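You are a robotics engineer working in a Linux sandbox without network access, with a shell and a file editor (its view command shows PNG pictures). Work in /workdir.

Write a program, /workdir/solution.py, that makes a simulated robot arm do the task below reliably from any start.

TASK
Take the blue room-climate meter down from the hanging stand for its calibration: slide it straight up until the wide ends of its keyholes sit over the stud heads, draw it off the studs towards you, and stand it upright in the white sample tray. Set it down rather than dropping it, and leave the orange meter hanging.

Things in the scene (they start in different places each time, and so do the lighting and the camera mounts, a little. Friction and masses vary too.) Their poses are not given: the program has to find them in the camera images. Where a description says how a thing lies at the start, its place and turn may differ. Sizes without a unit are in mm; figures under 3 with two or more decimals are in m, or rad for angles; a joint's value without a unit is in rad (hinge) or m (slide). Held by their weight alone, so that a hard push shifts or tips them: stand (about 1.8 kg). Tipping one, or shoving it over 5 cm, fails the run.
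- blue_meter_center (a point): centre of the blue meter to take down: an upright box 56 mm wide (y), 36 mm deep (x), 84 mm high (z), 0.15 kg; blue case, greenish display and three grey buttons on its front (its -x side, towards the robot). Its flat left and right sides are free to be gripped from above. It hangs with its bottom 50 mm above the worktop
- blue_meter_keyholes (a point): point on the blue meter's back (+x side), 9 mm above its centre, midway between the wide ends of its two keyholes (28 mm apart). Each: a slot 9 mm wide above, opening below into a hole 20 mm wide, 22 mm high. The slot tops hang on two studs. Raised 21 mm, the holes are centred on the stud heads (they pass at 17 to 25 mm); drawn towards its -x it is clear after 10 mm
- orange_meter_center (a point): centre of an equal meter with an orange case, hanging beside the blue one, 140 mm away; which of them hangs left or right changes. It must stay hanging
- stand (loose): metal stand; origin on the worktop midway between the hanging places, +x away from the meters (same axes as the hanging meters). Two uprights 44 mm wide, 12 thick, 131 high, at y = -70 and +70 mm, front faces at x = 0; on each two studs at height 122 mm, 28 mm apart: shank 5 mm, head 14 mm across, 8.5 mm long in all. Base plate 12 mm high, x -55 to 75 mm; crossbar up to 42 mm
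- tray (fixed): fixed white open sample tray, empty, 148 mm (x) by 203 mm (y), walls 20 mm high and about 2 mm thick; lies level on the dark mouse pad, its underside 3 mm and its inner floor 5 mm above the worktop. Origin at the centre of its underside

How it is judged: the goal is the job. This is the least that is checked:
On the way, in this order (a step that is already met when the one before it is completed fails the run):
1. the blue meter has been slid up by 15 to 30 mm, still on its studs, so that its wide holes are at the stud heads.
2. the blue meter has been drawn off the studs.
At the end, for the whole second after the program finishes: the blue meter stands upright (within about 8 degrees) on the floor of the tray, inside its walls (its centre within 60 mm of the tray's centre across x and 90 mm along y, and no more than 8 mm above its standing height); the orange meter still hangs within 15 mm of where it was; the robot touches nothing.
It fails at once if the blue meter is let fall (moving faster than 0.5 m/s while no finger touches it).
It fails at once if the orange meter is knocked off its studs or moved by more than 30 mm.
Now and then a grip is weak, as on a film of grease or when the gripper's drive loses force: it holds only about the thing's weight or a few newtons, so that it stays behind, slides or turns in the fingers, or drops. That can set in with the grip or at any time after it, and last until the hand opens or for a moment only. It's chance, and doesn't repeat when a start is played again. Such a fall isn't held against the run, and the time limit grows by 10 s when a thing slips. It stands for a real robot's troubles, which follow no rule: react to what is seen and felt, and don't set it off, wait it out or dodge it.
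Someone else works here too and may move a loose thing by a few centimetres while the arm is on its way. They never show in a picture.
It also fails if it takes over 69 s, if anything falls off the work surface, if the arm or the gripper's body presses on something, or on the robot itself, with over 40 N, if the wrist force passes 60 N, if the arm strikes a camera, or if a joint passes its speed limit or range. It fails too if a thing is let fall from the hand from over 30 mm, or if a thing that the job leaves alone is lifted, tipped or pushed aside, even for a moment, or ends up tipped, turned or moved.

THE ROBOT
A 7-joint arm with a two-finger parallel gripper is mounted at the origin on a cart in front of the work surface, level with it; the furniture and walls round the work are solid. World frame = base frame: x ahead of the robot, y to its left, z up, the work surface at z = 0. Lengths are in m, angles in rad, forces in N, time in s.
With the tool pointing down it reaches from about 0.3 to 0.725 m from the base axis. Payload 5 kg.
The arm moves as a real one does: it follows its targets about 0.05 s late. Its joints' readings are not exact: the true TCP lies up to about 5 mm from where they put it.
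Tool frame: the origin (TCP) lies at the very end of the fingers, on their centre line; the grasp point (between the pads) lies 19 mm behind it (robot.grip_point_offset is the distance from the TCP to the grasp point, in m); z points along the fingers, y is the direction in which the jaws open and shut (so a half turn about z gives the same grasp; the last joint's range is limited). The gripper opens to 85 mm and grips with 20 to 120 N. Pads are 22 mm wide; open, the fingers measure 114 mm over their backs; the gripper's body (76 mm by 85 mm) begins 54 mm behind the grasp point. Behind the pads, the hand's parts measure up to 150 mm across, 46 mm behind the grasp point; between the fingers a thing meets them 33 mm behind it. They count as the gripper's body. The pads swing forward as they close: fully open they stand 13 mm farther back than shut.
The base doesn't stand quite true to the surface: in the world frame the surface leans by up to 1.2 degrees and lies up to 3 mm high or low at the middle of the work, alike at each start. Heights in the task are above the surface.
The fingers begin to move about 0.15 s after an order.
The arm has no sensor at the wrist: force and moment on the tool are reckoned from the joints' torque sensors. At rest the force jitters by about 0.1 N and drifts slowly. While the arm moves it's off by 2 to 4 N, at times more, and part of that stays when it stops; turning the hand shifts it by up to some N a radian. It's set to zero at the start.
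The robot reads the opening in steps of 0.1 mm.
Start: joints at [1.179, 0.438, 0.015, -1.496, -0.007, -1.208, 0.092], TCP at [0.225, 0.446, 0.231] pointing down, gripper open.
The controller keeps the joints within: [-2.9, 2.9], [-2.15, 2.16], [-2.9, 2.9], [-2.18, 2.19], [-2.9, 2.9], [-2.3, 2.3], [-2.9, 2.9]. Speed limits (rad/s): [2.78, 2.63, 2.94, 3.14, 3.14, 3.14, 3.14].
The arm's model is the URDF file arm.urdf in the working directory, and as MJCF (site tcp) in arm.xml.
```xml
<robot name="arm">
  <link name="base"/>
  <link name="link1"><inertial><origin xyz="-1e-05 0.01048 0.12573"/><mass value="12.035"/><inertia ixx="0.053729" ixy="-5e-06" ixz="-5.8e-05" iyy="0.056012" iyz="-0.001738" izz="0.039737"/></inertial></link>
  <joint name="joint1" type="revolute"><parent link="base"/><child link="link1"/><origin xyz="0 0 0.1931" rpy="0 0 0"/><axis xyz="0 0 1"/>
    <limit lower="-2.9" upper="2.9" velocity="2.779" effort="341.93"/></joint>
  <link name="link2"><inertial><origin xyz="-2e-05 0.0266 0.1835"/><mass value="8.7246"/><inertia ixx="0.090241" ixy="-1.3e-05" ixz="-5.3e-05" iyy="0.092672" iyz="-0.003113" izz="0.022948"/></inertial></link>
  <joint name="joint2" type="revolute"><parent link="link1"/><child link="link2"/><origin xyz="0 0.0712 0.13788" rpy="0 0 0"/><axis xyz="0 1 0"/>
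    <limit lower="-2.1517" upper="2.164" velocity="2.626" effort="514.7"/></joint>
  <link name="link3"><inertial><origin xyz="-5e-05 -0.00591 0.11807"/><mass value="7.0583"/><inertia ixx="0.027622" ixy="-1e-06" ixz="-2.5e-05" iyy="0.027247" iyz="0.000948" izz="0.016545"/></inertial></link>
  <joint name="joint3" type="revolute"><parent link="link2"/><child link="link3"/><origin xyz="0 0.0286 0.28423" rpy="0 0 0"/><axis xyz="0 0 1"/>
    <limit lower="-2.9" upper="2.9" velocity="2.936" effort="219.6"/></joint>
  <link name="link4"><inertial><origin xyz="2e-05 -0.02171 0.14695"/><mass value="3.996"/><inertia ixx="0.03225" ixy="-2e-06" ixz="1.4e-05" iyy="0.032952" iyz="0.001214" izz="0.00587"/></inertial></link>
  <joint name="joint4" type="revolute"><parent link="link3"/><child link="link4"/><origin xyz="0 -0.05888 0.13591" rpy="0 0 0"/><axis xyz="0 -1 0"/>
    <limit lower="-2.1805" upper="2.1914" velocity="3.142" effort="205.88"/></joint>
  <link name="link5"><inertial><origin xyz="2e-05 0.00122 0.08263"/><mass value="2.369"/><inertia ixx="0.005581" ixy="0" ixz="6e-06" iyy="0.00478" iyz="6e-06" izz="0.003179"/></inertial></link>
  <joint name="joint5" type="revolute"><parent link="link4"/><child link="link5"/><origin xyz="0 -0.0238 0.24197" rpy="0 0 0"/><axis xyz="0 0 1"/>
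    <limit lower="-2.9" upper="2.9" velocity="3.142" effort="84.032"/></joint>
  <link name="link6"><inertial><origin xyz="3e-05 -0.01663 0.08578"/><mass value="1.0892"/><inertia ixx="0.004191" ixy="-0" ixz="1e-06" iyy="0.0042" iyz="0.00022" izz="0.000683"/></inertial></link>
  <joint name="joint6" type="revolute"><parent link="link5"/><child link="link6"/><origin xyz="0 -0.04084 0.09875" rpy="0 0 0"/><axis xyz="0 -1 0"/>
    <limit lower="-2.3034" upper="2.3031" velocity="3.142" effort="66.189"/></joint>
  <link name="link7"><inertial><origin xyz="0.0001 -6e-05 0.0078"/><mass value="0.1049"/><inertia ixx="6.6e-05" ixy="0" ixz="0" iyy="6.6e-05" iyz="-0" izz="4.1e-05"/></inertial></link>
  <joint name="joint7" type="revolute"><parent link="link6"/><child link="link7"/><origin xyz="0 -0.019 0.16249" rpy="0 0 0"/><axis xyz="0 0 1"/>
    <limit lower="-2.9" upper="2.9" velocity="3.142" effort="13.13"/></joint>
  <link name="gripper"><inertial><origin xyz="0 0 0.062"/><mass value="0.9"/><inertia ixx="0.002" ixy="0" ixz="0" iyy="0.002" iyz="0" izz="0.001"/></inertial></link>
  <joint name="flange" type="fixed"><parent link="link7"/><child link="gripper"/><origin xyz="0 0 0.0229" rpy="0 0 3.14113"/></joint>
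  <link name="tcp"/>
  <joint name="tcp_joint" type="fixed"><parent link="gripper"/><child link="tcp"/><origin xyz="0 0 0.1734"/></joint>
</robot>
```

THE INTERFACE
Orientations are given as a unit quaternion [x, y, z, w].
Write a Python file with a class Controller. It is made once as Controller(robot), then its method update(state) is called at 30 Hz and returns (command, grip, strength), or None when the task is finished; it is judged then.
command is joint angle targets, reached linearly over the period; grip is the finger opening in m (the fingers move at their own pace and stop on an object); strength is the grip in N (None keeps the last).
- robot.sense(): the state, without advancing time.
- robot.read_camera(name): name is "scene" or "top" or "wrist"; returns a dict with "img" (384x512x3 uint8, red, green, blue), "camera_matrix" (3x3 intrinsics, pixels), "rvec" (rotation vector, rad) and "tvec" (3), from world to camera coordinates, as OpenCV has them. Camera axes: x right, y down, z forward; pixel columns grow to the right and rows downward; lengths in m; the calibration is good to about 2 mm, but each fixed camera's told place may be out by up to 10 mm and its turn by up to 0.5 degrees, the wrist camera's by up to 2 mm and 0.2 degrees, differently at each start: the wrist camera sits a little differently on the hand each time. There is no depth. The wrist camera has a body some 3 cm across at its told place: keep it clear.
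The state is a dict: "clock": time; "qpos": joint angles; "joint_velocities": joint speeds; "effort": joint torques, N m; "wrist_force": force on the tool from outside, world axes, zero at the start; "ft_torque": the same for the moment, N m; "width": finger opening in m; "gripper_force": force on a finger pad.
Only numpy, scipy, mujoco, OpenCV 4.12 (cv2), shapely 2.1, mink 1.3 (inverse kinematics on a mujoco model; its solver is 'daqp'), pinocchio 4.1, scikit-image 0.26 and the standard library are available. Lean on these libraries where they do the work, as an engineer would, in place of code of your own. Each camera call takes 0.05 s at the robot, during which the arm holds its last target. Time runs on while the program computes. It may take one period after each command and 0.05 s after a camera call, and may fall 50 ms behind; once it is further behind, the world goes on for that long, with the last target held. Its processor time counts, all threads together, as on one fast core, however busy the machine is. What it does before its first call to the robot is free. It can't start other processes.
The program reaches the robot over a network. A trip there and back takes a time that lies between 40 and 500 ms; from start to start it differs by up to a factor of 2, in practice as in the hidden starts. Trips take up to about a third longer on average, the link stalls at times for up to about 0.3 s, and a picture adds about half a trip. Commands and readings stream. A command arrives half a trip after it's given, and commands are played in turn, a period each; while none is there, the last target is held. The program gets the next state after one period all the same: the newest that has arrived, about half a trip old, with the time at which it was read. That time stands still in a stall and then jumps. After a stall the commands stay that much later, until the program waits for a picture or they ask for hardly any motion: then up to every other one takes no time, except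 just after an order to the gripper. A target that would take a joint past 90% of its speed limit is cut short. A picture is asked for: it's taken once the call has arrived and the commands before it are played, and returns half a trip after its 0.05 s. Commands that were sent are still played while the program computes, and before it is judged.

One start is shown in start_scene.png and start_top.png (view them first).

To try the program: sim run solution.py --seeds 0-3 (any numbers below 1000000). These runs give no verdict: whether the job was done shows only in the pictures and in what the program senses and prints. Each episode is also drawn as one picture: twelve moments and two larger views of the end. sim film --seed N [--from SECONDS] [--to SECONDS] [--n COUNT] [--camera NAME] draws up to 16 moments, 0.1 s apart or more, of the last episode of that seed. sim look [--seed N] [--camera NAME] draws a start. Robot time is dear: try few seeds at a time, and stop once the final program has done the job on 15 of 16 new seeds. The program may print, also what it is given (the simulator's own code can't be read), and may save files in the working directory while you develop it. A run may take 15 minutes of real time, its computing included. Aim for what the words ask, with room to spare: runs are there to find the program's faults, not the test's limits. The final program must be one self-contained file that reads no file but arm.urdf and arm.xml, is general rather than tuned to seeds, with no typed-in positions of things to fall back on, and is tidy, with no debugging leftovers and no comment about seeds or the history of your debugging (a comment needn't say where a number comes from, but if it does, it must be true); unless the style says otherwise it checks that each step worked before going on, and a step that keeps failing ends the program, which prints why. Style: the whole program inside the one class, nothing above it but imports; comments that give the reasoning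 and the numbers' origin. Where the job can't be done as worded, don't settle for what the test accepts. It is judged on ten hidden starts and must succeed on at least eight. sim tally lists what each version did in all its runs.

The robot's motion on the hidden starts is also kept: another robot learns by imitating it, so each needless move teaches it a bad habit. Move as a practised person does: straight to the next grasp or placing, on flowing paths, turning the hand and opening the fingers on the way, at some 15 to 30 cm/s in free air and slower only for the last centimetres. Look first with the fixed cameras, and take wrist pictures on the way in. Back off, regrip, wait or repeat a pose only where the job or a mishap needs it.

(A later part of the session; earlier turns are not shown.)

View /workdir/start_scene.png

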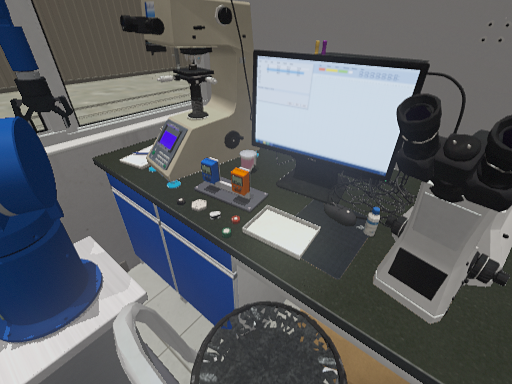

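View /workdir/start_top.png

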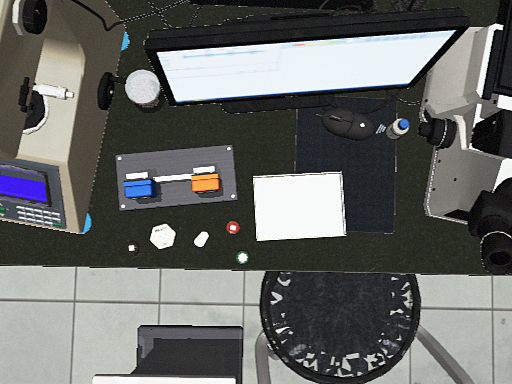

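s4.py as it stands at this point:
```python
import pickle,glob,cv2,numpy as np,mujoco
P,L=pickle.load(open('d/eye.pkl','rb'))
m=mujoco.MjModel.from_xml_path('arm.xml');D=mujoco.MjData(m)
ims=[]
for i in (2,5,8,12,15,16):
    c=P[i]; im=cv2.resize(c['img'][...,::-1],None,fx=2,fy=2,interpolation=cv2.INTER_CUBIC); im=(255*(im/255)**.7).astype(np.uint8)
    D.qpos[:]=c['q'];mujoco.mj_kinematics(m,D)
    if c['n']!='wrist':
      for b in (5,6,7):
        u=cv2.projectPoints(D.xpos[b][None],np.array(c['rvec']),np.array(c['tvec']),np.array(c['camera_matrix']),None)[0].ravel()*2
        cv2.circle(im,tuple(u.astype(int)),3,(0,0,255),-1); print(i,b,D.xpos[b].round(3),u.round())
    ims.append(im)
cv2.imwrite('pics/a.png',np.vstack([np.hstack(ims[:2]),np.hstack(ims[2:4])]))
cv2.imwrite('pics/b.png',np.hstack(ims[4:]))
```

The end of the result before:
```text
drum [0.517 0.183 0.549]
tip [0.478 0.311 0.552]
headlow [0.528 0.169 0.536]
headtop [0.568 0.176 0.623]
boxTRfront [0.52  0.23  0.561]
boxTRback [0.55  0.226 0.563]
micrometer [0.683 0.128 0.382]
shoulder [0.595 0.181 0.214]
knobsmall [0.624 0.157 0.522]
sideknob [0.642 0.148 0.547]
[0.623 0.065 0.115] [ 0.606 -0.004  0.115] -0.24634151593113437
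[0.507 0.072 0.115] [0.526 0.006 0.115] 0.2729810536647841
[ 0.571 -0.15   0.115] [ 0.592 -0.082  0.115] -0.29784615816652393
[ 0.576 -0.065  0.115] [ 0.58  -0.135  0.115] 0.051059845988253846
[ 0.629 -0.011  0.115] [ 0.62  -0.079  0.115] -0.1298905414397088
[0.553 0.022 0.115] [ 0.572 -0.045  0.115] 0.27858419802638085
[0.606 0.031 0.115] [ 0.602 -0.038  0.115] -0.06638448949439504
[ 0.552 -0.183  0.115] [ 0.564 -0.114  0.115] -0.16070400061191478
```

```bash
cd /workdir; cat > s4.py <<'E'
import pickle,glob,cv2,numpy as np
P,L=pickle.load(open('d/w0.571.pkl','rb'))
E,L=pickle.load(open('d/eye.pkl','rb'))
def z(im,x,y,w=160,h=120): return cv2.resize((255*(im[y:y+h,x:x+w,::-1]/255)**.7).astype(np.uint8),None,fx=6,fy=6,interpolation=cv2.INTER_CUBIC)
cv2.imwrite('pics/a.png',np.vstack([np.hstack([z(P[6]['img'],0,150),z(P[6]['img'],180,150)]),np.hstack([z(E[11]['img'],230,0),z(E[14]['img'],150,110)])]))
E
python s4.py
```

View /workdir/pics/a.png

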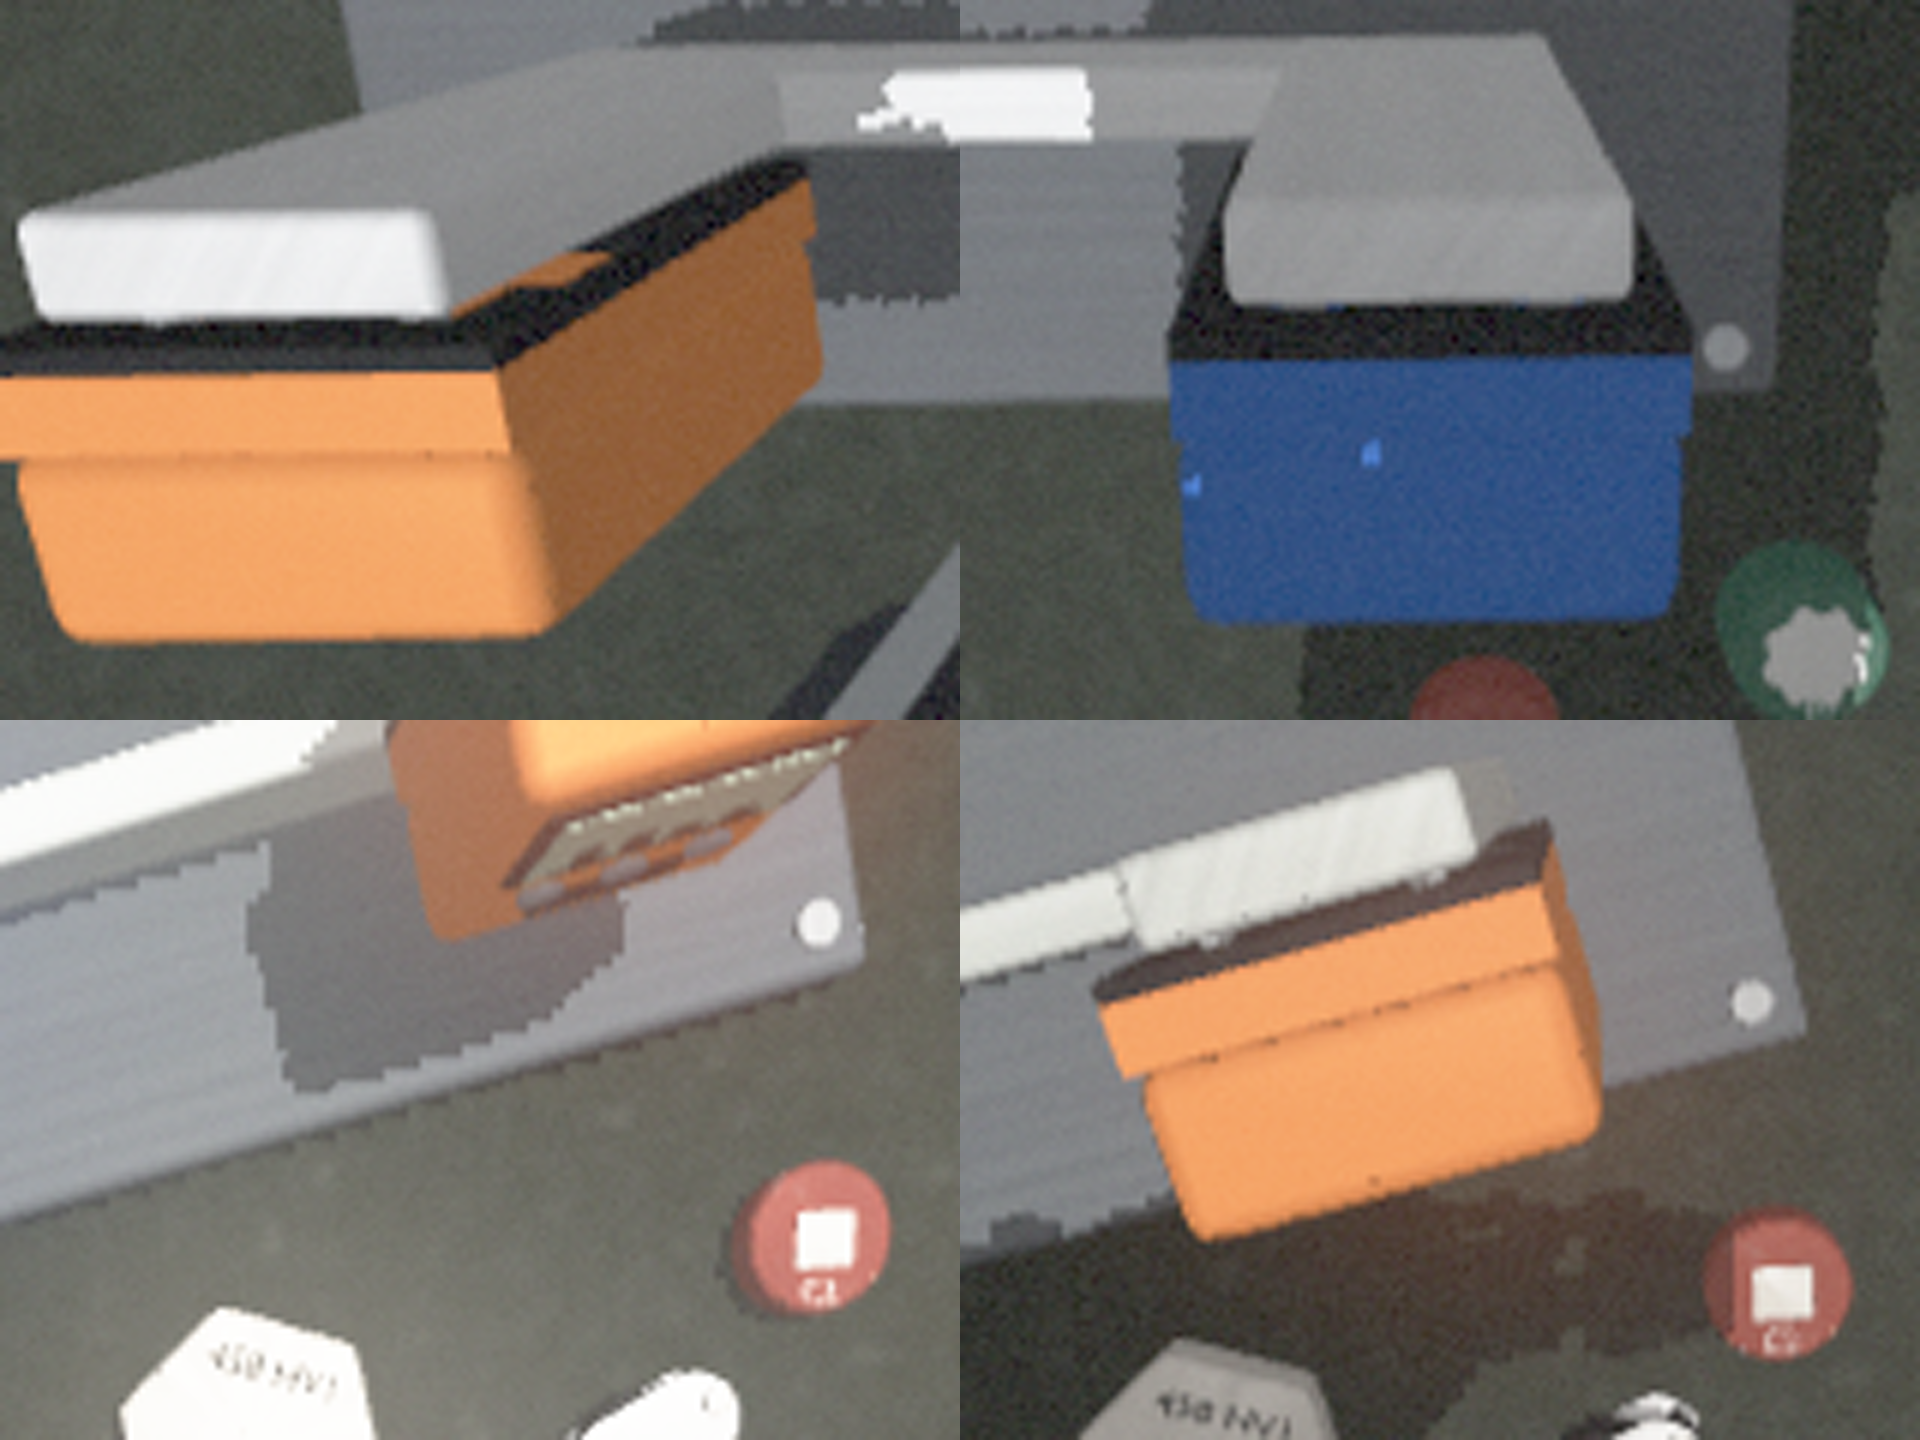

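```bash
cd /workdir; cat > clr.py <<'E'
import numpy as np, mujoco, mink, itertools
from scipy.spatial.transform import Rotation as Rot
s=mujoco.MjSpec.from_file('arm.xml')
G=mujoco.mjtGeom
b=s.body('link5'); b.add_geom(name='h',type=G.mjGEOM_CYLINDER,size=[.046,0,0],fromto=[0,-.075,.09875,0,.085,.09875]); b.add_geom(name='c',type=G.mjGEOM_BOX,size=[.025,.02,.03],pos=[0,.06,.04])
s.body('link4').add_geom(name='f',type=G.mjGEOM_CYLINDER,size=[.055,0,0],fromto=[0,-.0238,.05,0,-.0238,.28])
w=s.worldbody
w.add_geom(name='drum',type=G.mjGEOM_CYLINDER,size=[.024,0,0],fromto=[.517,.178,.549,.54,.33,.549])
w.add_geom(name='eye',type=G.mjGEOM_CYLINDER,size=[.024,0,0],fromto=[.472,.311,.552,.56,.3,.552])
w.add_geom(name='head',type=G.mjGEOM_BOX,size=[.15,.1,.07],pos=[.725,.245,.56],quat=[np.cos(.075),0,0,-np.sin(.075)])
m=s.compile();c=mink.Configuration(m);t=mink.FrameTask('tcp','site',1,.5);p=mink.PostureTask(m,cost=[0,0,.02,0,0,0,0]);p.set_target(np.zeros(7))
def ik(g,y,th):
    R=Rot.from_euler('ZY',[y,-th]).as_matrix()@np.diag([1,-1,-1.]);t.set_target(mink.SE3.from_rotation_and_translation(mink.SO3.from_matrix(R),g+.0187*R[:,2]))
    for _ in range(8): c.integrate_inplace(mink.solve_ik(c,[t,p],1,'daqp',1e-4),1)
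    mujoco.mj_forward(m,c.data)
    return min(mujoco.mj_geomDistance(m,c.data,m.geom(a).id,m.geom(o).id,.3,None) for a in 'hcf' for o in('drum','eye','head')),c.q[3]
for WX in (.42,.44):
  print(WX)
  for x,y,yaw in itertools.product((.47,.52,.58,.66),(.10,0),(-.33,.33)):
    th=np.clip(np.arcsin((x-WX)/.34),.1,.6); c.update(np.array([0,.3,0,-1.7,0,-1,0.])); g=np.array([x,y,.114]); f=np.array([np.cos(yaw),np.sin(yaw),0]);z=np.array([0,0,1.]);ax=-np.sin(th)*f+np.cos(th)*z
    print(x,y,yaw,round(th,2),np.round([ik(g+.065*ax,yaw,th),ik(g,yaw,th),ik(g+.021*z,yaw,th),ik(g+.021*z-.065*f,yaw,th)],3).tolist())
E
python clr.py
```

```text
0.42
0.47 0.1 -0.33 0.15 [[0.058, -1.861], [0.083, -1.912], [0.07, -1.89], [0.108, -2.056]]
0.47 0.1 0.33 0.15 [[0.063, -1.864], [0.084, -1.906], [0.072, -1.886], [0.129, -2.081]]
0.47 0 -0.33 0.15 [[0.073, -1.905], [0.1, -1.953], [0.086, -1.931], [0.143, -2.118]]
0.47 0 0.33 0.15 [[0.069, -1.878], [0.082, -1.92], [0.073, -1.901], [0.122, -2.079]]
0.52 0.1 -0.33 0.3 [[0.057, -1.915], [0.08, -1.944], [0.066, -1.918], [0.113, -2.091]]
0.52 0.1 0.33 0.3 [[0.072, -1.905], [0.086, -1.908], [0.074, -1.891], [0.126, -2.083]]
0.52 0 -0.33 0.3 [[0.101, -1.968], [0.126, -1.993], [0.112, -1.967], [0.153, -2.164]]
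0.52 0 0.33 0.3 [[0.088, -1.892], [0.092, -1.895], [0.085, -1.88], [0.128, -2.05]]
0.58 0.1 -0.33 0.49 [[0.088, -2.016], [0.106, -2.016], [0.088, -1.988], [0.146, -2.158]]
0.58 0.1 0.33 0.49 [[0.069, -1.944], [0.071, -1.887], [0.062, -1.879], [0.092, -2.053]]
0.58 0 -0.33 0.49 [[0.119, -2.102], [0.142, -2.104], [0.127, -2.073], [0.152, -2.18]]
0.58 0 0.33 0.49 [[0.123, -1.893], [0.121, -1.839], [0.114, -1.834], [0.154, -1.989]]
0.66 0.1 -0.33 0.6 [[0.077, -1.917], [0.096, -1.869], [0.077, -1.852], [0.114, -2.028]]
0.66 0.1 0.33 0.6 [[0.032, -1.798], [0.032, -1.698], [0.026, -1.698], [0.07, -1.868]]
0.66 0 -0.33 0.6 [[0.1, -2.003], [0.132, -1.95], [0.114, -1.94], [0.144, -2.123]]
0.66 0 0.33 0.6 [[0.121, -1.742], [0.111, -1.656], [0.105, -1.654], [0.15, -1.819]]
0.44
0.47 0.1 -0.33 0.1 [[0.043, -1.799], [0.072, -1.855], [0.058, -1.834], [0.097, -2.004]]
0.47 0.1 0.33 0.1 [[0.045, -1.802], [0.071, -1.853], [0.058, -1.833], [0.114, -2.033]]
0.47 0 -0.33 0.1 [[0.05, -1.84], [0.08, -1.895], [0.066, -1.874], [0.123, -2.063]]
0.47 0 0.33 0.1 [[0.055, -1.823], [0.073, -1.875], [0.062, -1.856], [0.111, -2.039]]
0.52 0.1 -0.33 0.24 [[0.042, -1.828], [0.071, -1.861], [0.056, -1.839], [0.091, -2.014]]
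0.52 0.1 0.33 0.24 [[0.049, -1.826], [0.071, -1.843], [0.056, -1.825], [0.109, -2.023]]
0.52 0 -0.33 0.24 [[0.07, -1.877], [0.101, -1.906], [0.084, -1.883], [0.134, -2.079]]
0.52 0 0.33 0.24 [[0.072, -1.826], [0.079, -1.844], [0.072, -1.827], [0.113, -2.005]]
0.58 0.1 -0.33 0.42 [[0.052, -1.914], [0.079, -1.92], [0.061, -1.892], [0.114, -2.074]]
0.58 0.1 0.33 0.42 [[0.054, -1.873], [0.069, -1.836], [0.055, -1.824], [0.092, -2.012]]
0.58 0 -0.33 0.42 [[0.106, -1.98], [0.127, -1.986], [0.116, -1.954], [0.135, -2.169]]
0.58 0 0.33 0.42 [[0.105, -1.838], [0.102, -1.802], [0.095, -1.793], [0.141, -1.959]]
0.66 0.1 -0.33 0.6 [[0.077, -1.917], [0.096, -1.869], [0.077, -1.852], [0.114, -2.028]]
0.66 0.1 0.33 0.6 [[0.032, -1.798], [0.032, -1.698], [0.026, -1.698], [0.07, -1.868]]
0.66 0 -0.33 0.6 [[0.1, -2.003], [0.132, -1.95], [0.114, -1.94], [0.144, -2.123]]
0.66 0 0.33 0.6 [[0.121, -1.742], [0.111, -1.656], [0.105, -1.654], [0.15, -1.819]]
```

```bash
cd /workdir; cat > solution.py <<'E'
import itertools

import cv2
import mink
import mujoco
import numpy as np
from scipy.interpolate import BSpline
from scipy.optimize import least_squares
from scipy.spatial.transform import Rotation
from skimage.measure import find_contours


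class Controller:
    class Failure(Exception):
        pass

    DT = 1 / 30
    UP = np.array([0.0, 0.0, 1.0])
    HALF = np.array([0.018, 0.028, 0.042])
    HANG_Z = 0.092
    SPACING = 0.140
    LIFT = 0.021
    TRAY = np.array([0.148, 0.203, 0.020])
    TRAY_Z, TRAY_FLOOR = 0.003, 0.002
    PLATE, RIM, ROUND = 0.003, 0.009, 0.0035
    HUES = {"blue": (100, 119), "orange": (6, 30)}
    OPEN, STRENGTH = 0.085, 50.0
    GRIP_DEPTH = 0.020
    WRIST_X, WRIST_LEN = 0.46, 0.34
    CRUISE, ACCEL = 0.27, 0.7

    def __init__(self, robot):
        self.robot = robot
        model = mujoco.MjModel.from_xml_path("arm.xml")
        self.arm = mink.Configuration(model)
        self.probe = mink.Configuration(model)
        self.reach = mink.FrameTask("tcp", "site", 1.0, 0.5)
        self.posture = mink.PostureTask(model, cost=[0, 0, 0.02, 0, 0, 0, 0])
        self.posture.set_target(np.zeros(7))
        self.limits = [mink.ConfigurationLimit(model, min_distance_from_limits=0.02)]
        self.to_tcp = self.pose([0, 0, robot.grip_point_offset])
        self.grip, self.strength = self.OPEN, self.STRENGTH
        signs = np.array(list(itertools.product((-1, 1), repeat=3)))
        back = self.HALF[0] - self.PLATE
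        self.plate = np.c_[np.where(signs[:, 0] > 0, self.HALF[0], back), (signs * self.HALF)[:, 1:]]
        rim = np.c_[np.where(signs[:, 0] > 0, back, back - self.RIM), (signs * self.HALF)[:, 1:]]
        ball = np.array([v for v in itertools.product((0, 1), repeat=3) if any(v)], float)
        ball *= self.ROUND / np.linalg.norm(ball, axis=1, keepdims=True)
        half = np.array([(self.HALF[0] + back - self.RIM) / 2, *self.HALF[1:]])
        case = (signs[:, None] * (half - self.ROUND + ball)).reshape(-1, 3) + [half[0] - self.HALF[0], 0, 0]
        self.meter_parts = [rim, case]
        self.tray_parts = [signs * self.TRAY / 2 + self.UP * self.TRAY[2] / 2]
        self.steps = self.job()

    def update(self, state):
        self.state = state
        try:
            next(self.steps)
        except StopIteration:
            return None
        except self.Failure as why:
            print("Giving up:", why)
            return None
        return self.arm.q.copy(), self.grip, self.strength

    # ---- geometry

    @staticmethod
    def pose(position=(0, 0, 0), yaw=0.0, pitch=0.0, roll=0.0):
        T = np.eye(4)
        T[:3, :3] = Rotation.from_euler("ZYX", [yaw, pitch, roll]).as_matrix()
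        T[:3, 3] = position
        return T

    @staticmethod
    def shifted(T, offset):
        T = T.copy()
        T[:3, 3] += offset
        return T

    @staticmethod
    def yaw_of(T):
        return np.arctan2(-T[0, 1], T[1, 1])

    def hand_at(self, q):
        self.probe.update(q)
        return self.probe.get_transform_frame_to_world("tcp", "site").as_matrix() @ np.linalg.inv(self.to_tcp)

    # ---- seeing

    def look(self, name):
        shot = self.robot.read_camera(name)
        view = np.eye(4)
        view[:3, :3] = cv2.Rodrigues(np.asarray(shot["rvec"], float))[0]
        view[:3, 3] = np.ravel(shot["tvec"])
        return {"rgb": shot["img"].astype(np.float32), "K": np.asarray(shot["camera_matrix"], float),
                "hsv": cv2.cvtColor(cv2.GaussianBlur(shot["img"], (3, 3), 0), cv2.COLOR_RGB2HSV),
                "view": view, "eye": np.linalg.inv(view)[:3, 3], "hand": self.hand_at(self.robot.sense()["qpos"])}

    @staticmethod
    def project(shot, T, points):
        M = shot["K"] @ (shot["view"] @ T)[:3]
        p = points @ M[:, :3].T + M[:, 3]
        return p[:, :2] / np.maximum(p[:, 2:], 1e-3)

    @staticmethod
    def on_plane(shot, pixels, z):
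        rays = np.c_[pixels, np.ones(len(pixels))] @ np.linalg.inv(shot["K"]).T @ shot["view"][:3, :3]
        return shot["eye"] + rays * (z - shot["eye"][2]) / rays[:, 2:]

    @staticmethod
    def blobs(mask, min_area):
        outlines = cv2.findContours(mask, cv2.RETR_EXTERNAL, cv2.CHAIN_APPROX_SIMPLE)[0]
        return [o[:, 0] for o in outlines if cv2.contourArea(o) >= min_area]

    def coloured(self, shot, colour, min_area):
        low, high = self.HUES[colour]
        return self.blobs(cv2.inRange(shot["hsv"], (low, 120, 35), (high, 255, 255)), min_area)

    def footprint(self, shot, blob, z):
        centre, size, angle = cv2.minAreaRect(self.on_plane(shot, blob, z)[:, :2].astype(np.float32))
        yaw = np.radians(angle) + (np.pi / 2 if size[0] > size[1] else 0)
        return np.array(centre), np.sort(size), (yaw + np.pi / 2) % np.pi - np.pi / 2

    @staticmethod
    def edge_points(score, blob):
        x, y, w, h = cv2.boundingRect(blob)
        corner = np.maximum([x - 6, y - 6], 0)
        score = cv2.GaussianBlur(score[corner[1]:y + h + 6, corner[0]:x + w + 6], (3, 3), 0.6)
        window = np.ones((5, 5), np.uint8)
        level = (cv2.dilate(score, window) + cv2.erode(score, window)) / 2
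        band = cv2.polylines(np.zeros(score.shape, np.uint8), [(blob - corner).astype(np.int32)], True, 1, 4)
        lines = [c for c in find_contours(score - level, 0, mask=band > 0) if len(c) > 5]
        points = np.vstack(lines + [np.zeros((0, 2))])[:, ::-1] + corner
        return points[::len(points) // 160 + 1]

    @staticmethod
    def outside(corners, pixels):
        hull = corners[cv2.convexHull(corners.astype(np.float32), returnPoints=False)[:, 0]]
        along = np.roll(hull, -1, 0) - hull
        normals = np.c_[along[:, 1], -along[:, 0]] / (np.linalg.norm(along, axis=1, keepdims=True) + 1e-12)
        return (pixels @ normals.T - (hull * normals).sum(1)).max(1)

    def meter_gap(self, shot, T, pixels):
        gap = np.min([self.outside(self.project(shot, T, part), pixels) for part in self.meter_parts], 0)
        if (shot["eye"] - T[:3, 3]) @ T[:3, 0] > self.HALF[0] - self.PLATE:
            gap = np.maximum(gap, -self.outside(self.project(shot, T, self.plate), pixels))
        return gap

    def tray_gap(self, shot, T, pixels):
        return self.outside(self.project(shot, T, self.tray_parts[0]), pixels)

    def fit(self, gap, shot, pixels, guess, spread):
        """spread: x y z yaw pitch roll"""
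        spread = np.array(spread, float)
        free = spread > 0

        def moved(x):
            step = np.zeros(6)
            step[free] = x * spread[free]
            return guess @ self.pose(step[:3], *step[3:])

        x = np.zeros(free.sum())
        for loss, scale in (("soft_l1", 3.0), ("cauchy", 0.7)):
            x = least_squares(lambda x: np.r_[gap(shot, moved(x), pixels), x], x, loss=loss, f_scale=scale,
                              ftol=1e-3, xtol=1e-3, max_nfev=15).x
        return moved(x), np.mean(np.abs(gap(shot, moved(x), pixels)) < 1.5)

    def see_meter(self, shot, guess, spread):
        expected = self.project(shot, guess, self.meter_parts[1])
        area = cv2.contourArea(cv2.convexHull(expected.astype(np.float32)))
        found = self.coloured(shot, "blue", 0.2 * area)
        if not found:
            return None
        middle = lambda p: (p.min(0) + p.max(0)) / 2
        blob = min(found, key=lambda b: np.linalg.norm(middle(b) - middle(expected)))
        seen, due = self.on_plane(shot, [middle(blob), middle(expected)], guess[2, 3] + self.HALF[2])
        pixels = self.edge_points(shot["rgb"][..., 2] - shot["rgb"][..., 0], blob)
        if len(pixels) < 20:
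            return None
        meter, agree = self.fit(self.meter_gap, shot, pixels, self.shifted(guess, seen - due), spread)
        self.dbg("meter", meter, agree)
        return meter if agree > 0.6 else None

    def dbg(self, n, T, a=None):
        print(f"{self.state['clock']:.2f}", n, (T[:3, 3] * 1000).round(1), Rotation.from_matrix(T[:3, :3]).as_euler("ZYX", degrees=True).round(1), a)

    def find_hanging(self, shot):
        z = self.HANG_Z + self.HALF[2] / 2
        places = {}
        for colour in self.HUES:
            prints = [self.footprint(shot, b, z) for b in self.coloured(shot, colour, 120)]
            places[colour] = [centre for centre, size, _ in prints if size[0] > 0.025 and size[1] < 0.1]
        miss = lambda pair: abs(np.linalg.norm(pair[0] - pair[1]) - self.SPACING)
        pair = min(itertools.product(places["blue"], places["orange"]), key=miss, default=None)
        if pair is None or miss(pair) > 0.02:
            return None
        across = pair[1] - pair[0]
        self.orange_side = np.sign(across[1])
        across *= self.orange_side
        return self.pose([*pair[0], self.HANG_Z], np.arctan2(-across[0], across[1]))

    def pale(self, shot, level):
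        mask = cv2.inRange(shot["hsv"], (0, 0, level), (180, 70, 255))
        return self.blobs(cv2.morphologyEx(mask, cv2.MORPH_CLOSE, np.ones((3, 3), np.uint8)), 2000)

    def find_tray(self, shot):
        prints = [self.footprint(shot, b, self.TRAY_Z + self.TRAY[2])
                  for level in (90, 130, 170) for b in self.pale(shot, level)]
        miss = lambda p: np.abs(p[1] - self.TRAY[:2]).max()
        best = min(prints, key=miss, default=None)
        if best is None or miss(best) > 0.02:
            return None
        return self.pose([*best[0], self.TRAY_Z], best[2])

    def see_tray(self, shot, guess):
        near = lambda pixels: np.abs(self.tray_gap(shot, guess, pixels)) < 30
        pixels = [self.edge_points(shot["rgb"].min(2), b) for b in self.pale(shot, 80) if near(b).mean() > 0.5]
        pixels = np.vstack(pixels + [np.zeros((0, 2))])
        if len(pixels) < 40:
            return None
        tray, agree = self.fit(self.tray_gap, shot, pixels, guess, [0.02, 0.02, 0.005, 0.05, 0, 0])
        self.dbg("tray", tray, agree)
        return tray if agree > 0.4 else None

    # ---- moving

    def command(self, hand):
        self.target = hand
        self.reach.set_target(mink.SE3.from_matrix(hand @ self.to_tcp))
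        for _ in range(2):
            step = mink.solve_ik(self.arm, [self.reach, self.posture], 1.0, "daqp", 1e-5, limits=self.limits)
            self.arm.integrate_inplace(step, 1.0)

    def move(self, goal, via=(), speed=CRUISE, start=(0, 0), end=(0, 0), stop=None):
        points = np.array([self.target[:3, 3], *via, goal[:3, 3]])
        degree = min(3, len(points) - 1)
        knots = np.r_[[0] * degree, np.linspace(0, 1, len(points) - degree + 1), [1] * degree]
        curve = BSpline(knots, points, degree)
        u = np.linspace(0, 1, 400)
        first = Rotation.from_matrix(self.target[:3, :3])
        turn = (first.inv() * Rotation.from_matrix(goal[:3, :3])).as_rotvec()
        ds = np.linalg.norm(np.diff(curve(u), axis=0), axis=1) + 1e-9
        ds *= max(1.0, 0.2 * np.linalg.norm(turn) / ds.sum())
        s = np.r_[0, np.cumsum(ds)]
        tangent = curve(u, 1) / (np.linalg.norm(curve(u, 1), axis=1, keepdims=True) + 1e-12)
        bend = np.linalg.norm(np.gradient(tangent, s, axis=0), axis=1)
        v = np.minimum(speed, np.sqrt(self.ACCEL / (bend + 1e-6)))
        v[s < start[0]] = np.minimum(v[s < start[0]], start[1])
        v[s > s[-1] - end[0]] = np.minimum(v[s > s[-1] - end[0]], end[1])
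        v[[0, -1]] = 0
        ramp = 2 * self.ACCEL * s
        v = np.sqrt(np.maximum(0, np.minimum(np.minimum.accumulate(v**2 - ramp) + ramp,
                                             np.minimum.accumulate((v**2 + ramp)[::-1])[::-1] - ramp)))
        t = np.r_[0, np.cumsum(2 * ds / (v[1:] + v[:-1]))]
        way = np.interp(np.arange(-4, t[-1] / self.DT + 5) * self.DT, t, s)
        way = np.convolve(way, np.ones(5) / 5, "valid")
        tick, rate, stopped = 0.0, 1.0, False
        while tick < len(way) - 1:
            stopped = stopped or bool(stop and stop())
            if stopped:
                pace = (way[int(tick) + 1] - way[int(tick)]) / self.DT
                rate -= 2 * self.ACCEL * self.DT / (pace + 1e-6)
                if rate <= 0:
                    break
            tick += rate
            self.travelled = np.interp(tick, np.arange(len(way)), way)
            share = np.clip((self.travelled - start[0]) / max(s[-1] - start[0] - end[0], 1e-6), 0, 1)
            hand = np.eye(4)
            hand[:3, :3] = (first * Rotation.from_rotvec(turn * share**2 * (3 - 2 * share))).as_matrix()
            hand[:3, 3] = curve(np.interp(self.travelled, s, u))
            self.command(hand)
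            yield
        return not stopped

    def set_fingers(self, opening):
        self.grip = opening
        widths = []
        for _ in range(60):
            yield
            widths.append((self.state["clock"], self.state["width"]))
            moved = abs(widths[-1][1] - widths[0][1]) > 0.002
            earlier = [w for t, w in widths if t < widths[-1][0] - 0.06]
            if moved and earlier and abs(earlier[-1] - widths[-1][1]) < 0.0003:
                return

    # ---- the job

    def grasp_for(self, meter):
        lean = np.clip(np.arcsin(np.clip((meter[0, 3] - self.WRIST_X) / self.WRIST_LEN, 0, 1)), 0.1, 0.55)
        return meter @ self.pose([0, 0, self.HALF[2] - self.GRIP_DEPTH], pitch=-lean, roll=np.pi)

    def job(self):
        self.arm.update(self.state["qpos"])
        self.target = self.hand_at(self.state["qpos"])
        shot = self.look("top")
        meter, tray = self.find_hanging(shot), self.find_tray(shot)
        self.dbg("top", meter); self.dbg("toptray", tray)
        grasp = self.grasp_for(meter)
        hover = self.shifted(grasp, -0.07 * grasp[:3, 2])
        here = self.target[:3, 3]
        yield from self.move(hover, [[0.33, 0.2, 0.23], [0.36, hover[1, 3], 0.22], hover[:3, 3] - 0.04 * grasp[:3, 2]])
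        upright = [0.02, 0.02, 0.004, 0.1, 0, 0]
        meter = self.see_meter(self.look("wrist"), meter, upright)
        grasp = self.grasp_for(meter)
        yield from self.move(grasp, [grasp[:3, 3] - 0.055 * grasp[:3, 2], grasp[:3, 3] - 0.04 * grasp[:3, 2]], speed=0.15, end=(0.01, 0.05))
        shot = self.look("wrist")
        meter = self.see_meter(shot, meter, upright)
        held = np.linalg.inv(shot["hand"]) @ meter
        self.dbg("held", held)
        yield from self.set_fingers(0.0)
        print("width", self.state["width"], self.state["gripper_force"], self.state["wrist_force"])
        shot = self.look("wrist")
        inhand = [0.01, 0.003, 0.01, 0.02, 0.1, 0]
        m = self.see_meter(shot, meter, inhand)
        self.dbg("held", np.linalg.inv(shot["hand"]) @ m)
        yield from self.move(self.shifted(self.target, self.LIFT * self.UP), speed=0.05)
        shot = self.look("wrist")
        m = self.see_meter(shot, shot["hand"] @ held, inhand)
        self.dbg("held", np.linalg.inv(shot["hand"]) @ m)
        back, left = meter[:3, 0], meter[:3, 1]
        p = self.target[:3, 3]
        over = self.pose(tray[:3, 3] + self.UP * (self.TRAY_FLOOR + self.HALF[2] + 0.04), self.yaw_of(tray)) @ np.linalg.inv(held)
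        via = [p - 0.015 * back, p - 0.03 * back]
        if self.orange_side < 0:
            via += [p - 0.065 * back, p - 0.065 * back - 0.08 * left, p - 0.065 * back - 0.2 * left]
        else:
            via += [p - 0.045 * back, p - 0.045 * back - 0.06 * left]
        via.append([*over[:2, 3], p[2]])
        yield from self.move(over, via, start=(0.012, 0.035))
        shot = self.look("wrist")
        m = self.see_meter(shot, shot["hand"] @ held, inhand)
        self.dbg("held", np.linalg.inv(shot["hand"]) @ m)
        t2 = self.see_tray(shot, tray)
        yield from self.move(self.shifted(self.target, -0.03 * self.UP), speed=0.1)
        for _ in range(8): yield
        f0 = self.state["wrist_force"][2]
        yield from self.move(self.shifted(self.target, -0.022 * self.UP), speed=0.007, stop=lambda: self.state["wrist_force"][2] - f0 > 4)
        self.dbg("down", self.hand_at(self.state["qpos"]) @ held)
        yield from self.set_fingers(self.OPEN)
        yield from self.move(self.shifted(self.target, -0.07 * self.target[:3, 2]), speed=0.15)
        shot = self.look("wrist")
        self.see_meter(shot, self.pose(m[:3, 3] - 0.04 * self.UP, self.yaw_of(m)), upright)
        self.see_tray(shot, tray)
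E
cat > devtail.py <<'E'

import pickle as _pk, time as _t
_Base = Controller
class Controller(_Base):
    def __init__(s, robot):
        super().__init__(robot); s._log=[]; s._shots=[]; s._id=f"{_t.time():.0f}_{np.random.default_rng().integers(1000)}"
        print('log',s._id)
    def look(s, n):
        sh=super().look(n); s._shots.append({**sh,'rgb':sh['rgb'].astype(np.uint8),'name':n,'t':s.state['clock'],'i':len(s._log)}); return sh
    def _save(s): _pk.dump((s._shots,s._log),open(f'd/r{s._id}.pkl','wb'))
    def update(s, st):
        try: o=super().update(st)
        except Exception: s._save(); raise
        s._log.append((st,s.arm.q.copy(),s.target.copy(),s.grip))
        if o is None: s._save()
        return o
E
cat > dev.sh <<'E'
cat solution.py devtail.py $2 > dev.py; sim run dev.py --seeds $1
E
sh dev.sh 0-2
```

```text
seed 0: ran (14.84 s)
  peaks (forces smoothed over 0.04 s; joint_speed as a share of its limit): {'wrist_N': 18.69, 'joint_speed': 0.52}
  printed:
    log 1799221613_887
    0.00 top [ 571.2 -149.9   92. ] [-16.8   0.    0. ] None
    0.00 toptray [ 537.7 -428.2    3. ] [4.8 0.  0. ] None
    3.41 meter [ 564.8 -148.6   87.3] [-16.5   0.    0. ] 0.9026548672566371
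    4.59 meter [ 564.6 -149.    88.4] [-16.5   0.    0. ] 0.9834710743801653
    4.59 held [-6.4  0.8 20.1] [  0. -18. 180.] None
    width 0.055484000000000006 55.14793342910707 [ 2.47858583 -5.83073439  4.99219526]
    5.42 meter [ 565.4 -150.6   88.6] [-16.2  -1.3  -0. ] 0.9539473684210527
    5.42 held [-5.6  1.9 20.4] [  -0.3  -16.7 -179.9] None
    6.28 meter [ 565.8 -150.9  110.3] [-16.2  -1.4  -0. ] 0.9602649006622517
    6.28 held [-5.7  2.  20.6] [  -0.3  -16.7 -179.9] None
    8.71 meter [ 539.5 -429.9   88.5] [ 5.1 -2.2 -0.2] 0.9426751592356688
    8.71 held [-5.1  2.2 20.6] [  -0.3  -15.9 -179.9] None
    11.82 down [ 538.2 -428.1   44.9] [ 4.8 -0.1  0. ] None
    13.24 meter [ 540.4 -429.1   43.9] [5. 0. 0.] 0.9738562091503268
    13.24 tray [ 536.9 -427.4   -0. ] [5.4 0.  0. ] 0.5918367346938775
seed 1: ran (15.12 s)
  peaks (forces smoothed over 0.04 s; joint_speed as a share of its limit): {'wrist_N': 19.24, 'joint_speed': 0.27}
  printed:
    log 1799221613_781
    0.00 top [507.4  72.3  92. ] [15.4  0.   0. ] None
    0.00 toptray [ 521.5 -374.6    3. ] [-4.5  0.   0. ] None
    2.67 meter [512.2  66.3  87.3] [15.6  0.   0. ] 0.9328859060402684
    3.91 meter [512.2  66.   87.6] [15.5  0.   0. ] 0.9861111111111112
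    3.91 held [-3.3 -0.7 21.5] [  -0.    -8.8 -180. ] None
    width 0.055484000000000006 54.61690854281187 [-6.1023689  -1.08175742  5.07703652]
    4.80 meter [513.5  65.7  87.9] [15.6 -1.1  0. ] 1.0
    4.80 held [-2.1 -0.1 21.4] [-1.0e-01 -7.7e+00 -1.8e+02] None
    5.73 meter [513.   66.  109.2] [15.7 -1.1  0. ] 1.0
    5.73 held [-2.3  0.3 21.8] [-1.0e-01 -7.8e+00 -1.8e+02] None
    8.78 meter [ 521.7 -376.8   88. ] [-4.6 -1.4 -0.1] 0.972972972972973
    8.78 held [-2.2 -0.1 21.6] [-1.0e-01 -7.5e+00 -1.8e+02] None
    12.05 down [ 522.1 -374.    44. ] [-4.5 -0.   0. ] None
    13.47 meter [ 523.6 -375.    42.9] [-4.5  0.   0. ] 1.0
    13.47 tray [ 5.303e+02 -3.848e+02 -5.000e-01] [-4.4  0.   0. ] 0.6056338028169014
seed 2: ran (15.2 s)
  peaks (forces smoothed over 0.04 s; joint_speed as a share of its limit): {'wrist_N': 24.82, 'joint_speed': 0.9}
  printed:
    log 1799221613_129
    0.00 top [621.7  59.4  92. ] [-14.1   0.    0. ] None
    0.00 toptray [ 523.  -404.3    3. ] [-1.8  0.   0. ] None
    2.89 meter [613.   60.2  86.4] [-14.3   0.    0. ] 0.7862068965517242
    4.09 meter [612.6  60.2  87.6] [-14.3   0.    0. ] 0.9918032786885246
    4.09 held [-10.4  -0.7  18.9] [-1.000e-01 -2.680e+01 -1.799e+02] None
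    width 0.055484000000000006 55.12150903232396 [-3.23543368 -3.50232056  6.86648216]
    4.89 meter [613.6  58.5  87.7] [-14.4  -2.2   0. ] 0.94375
    4.89 held [-8.9  1.5 19.4] [ 1.000e-01 -2.460e+01  1.799e+02] None
    5.75 meter [613.5  58.1 104.6] [-14.4  -1.9   0.1] 0.9551282051282052
    5.75 held [-9.6  2.1 20.9] [ 1.00e-01 -2.47e+01  1.80e+02] None
    8.94 meter [ 527.  -404.    87.7] [-1.3 -3.4 -0.2] 0.8968253968253969
    8.94 held [-7.5  0.6 20.3] [  -0.3  -23.3 -179.9] None
    12.18 down [ 522.1 -404.9   43.6] [-1.8  0.1 -0. ] None
    13.61 meter [ 525.9 -407.6   41.5] [-2.1  0.   0. ] 0.7586206896551724
    13.61 tray [ 517.9 -404.9   -1.1] [-1.9  0.   0. ] 0.56
seed 0 drawn, picture: /workdir/pics/film_14_0.png
seed 1 drawn, picture: /workdir/pics/film_14_1.png
seed 2 drawn, picture: /workdir/pics/film_14_2.png
3 run
```

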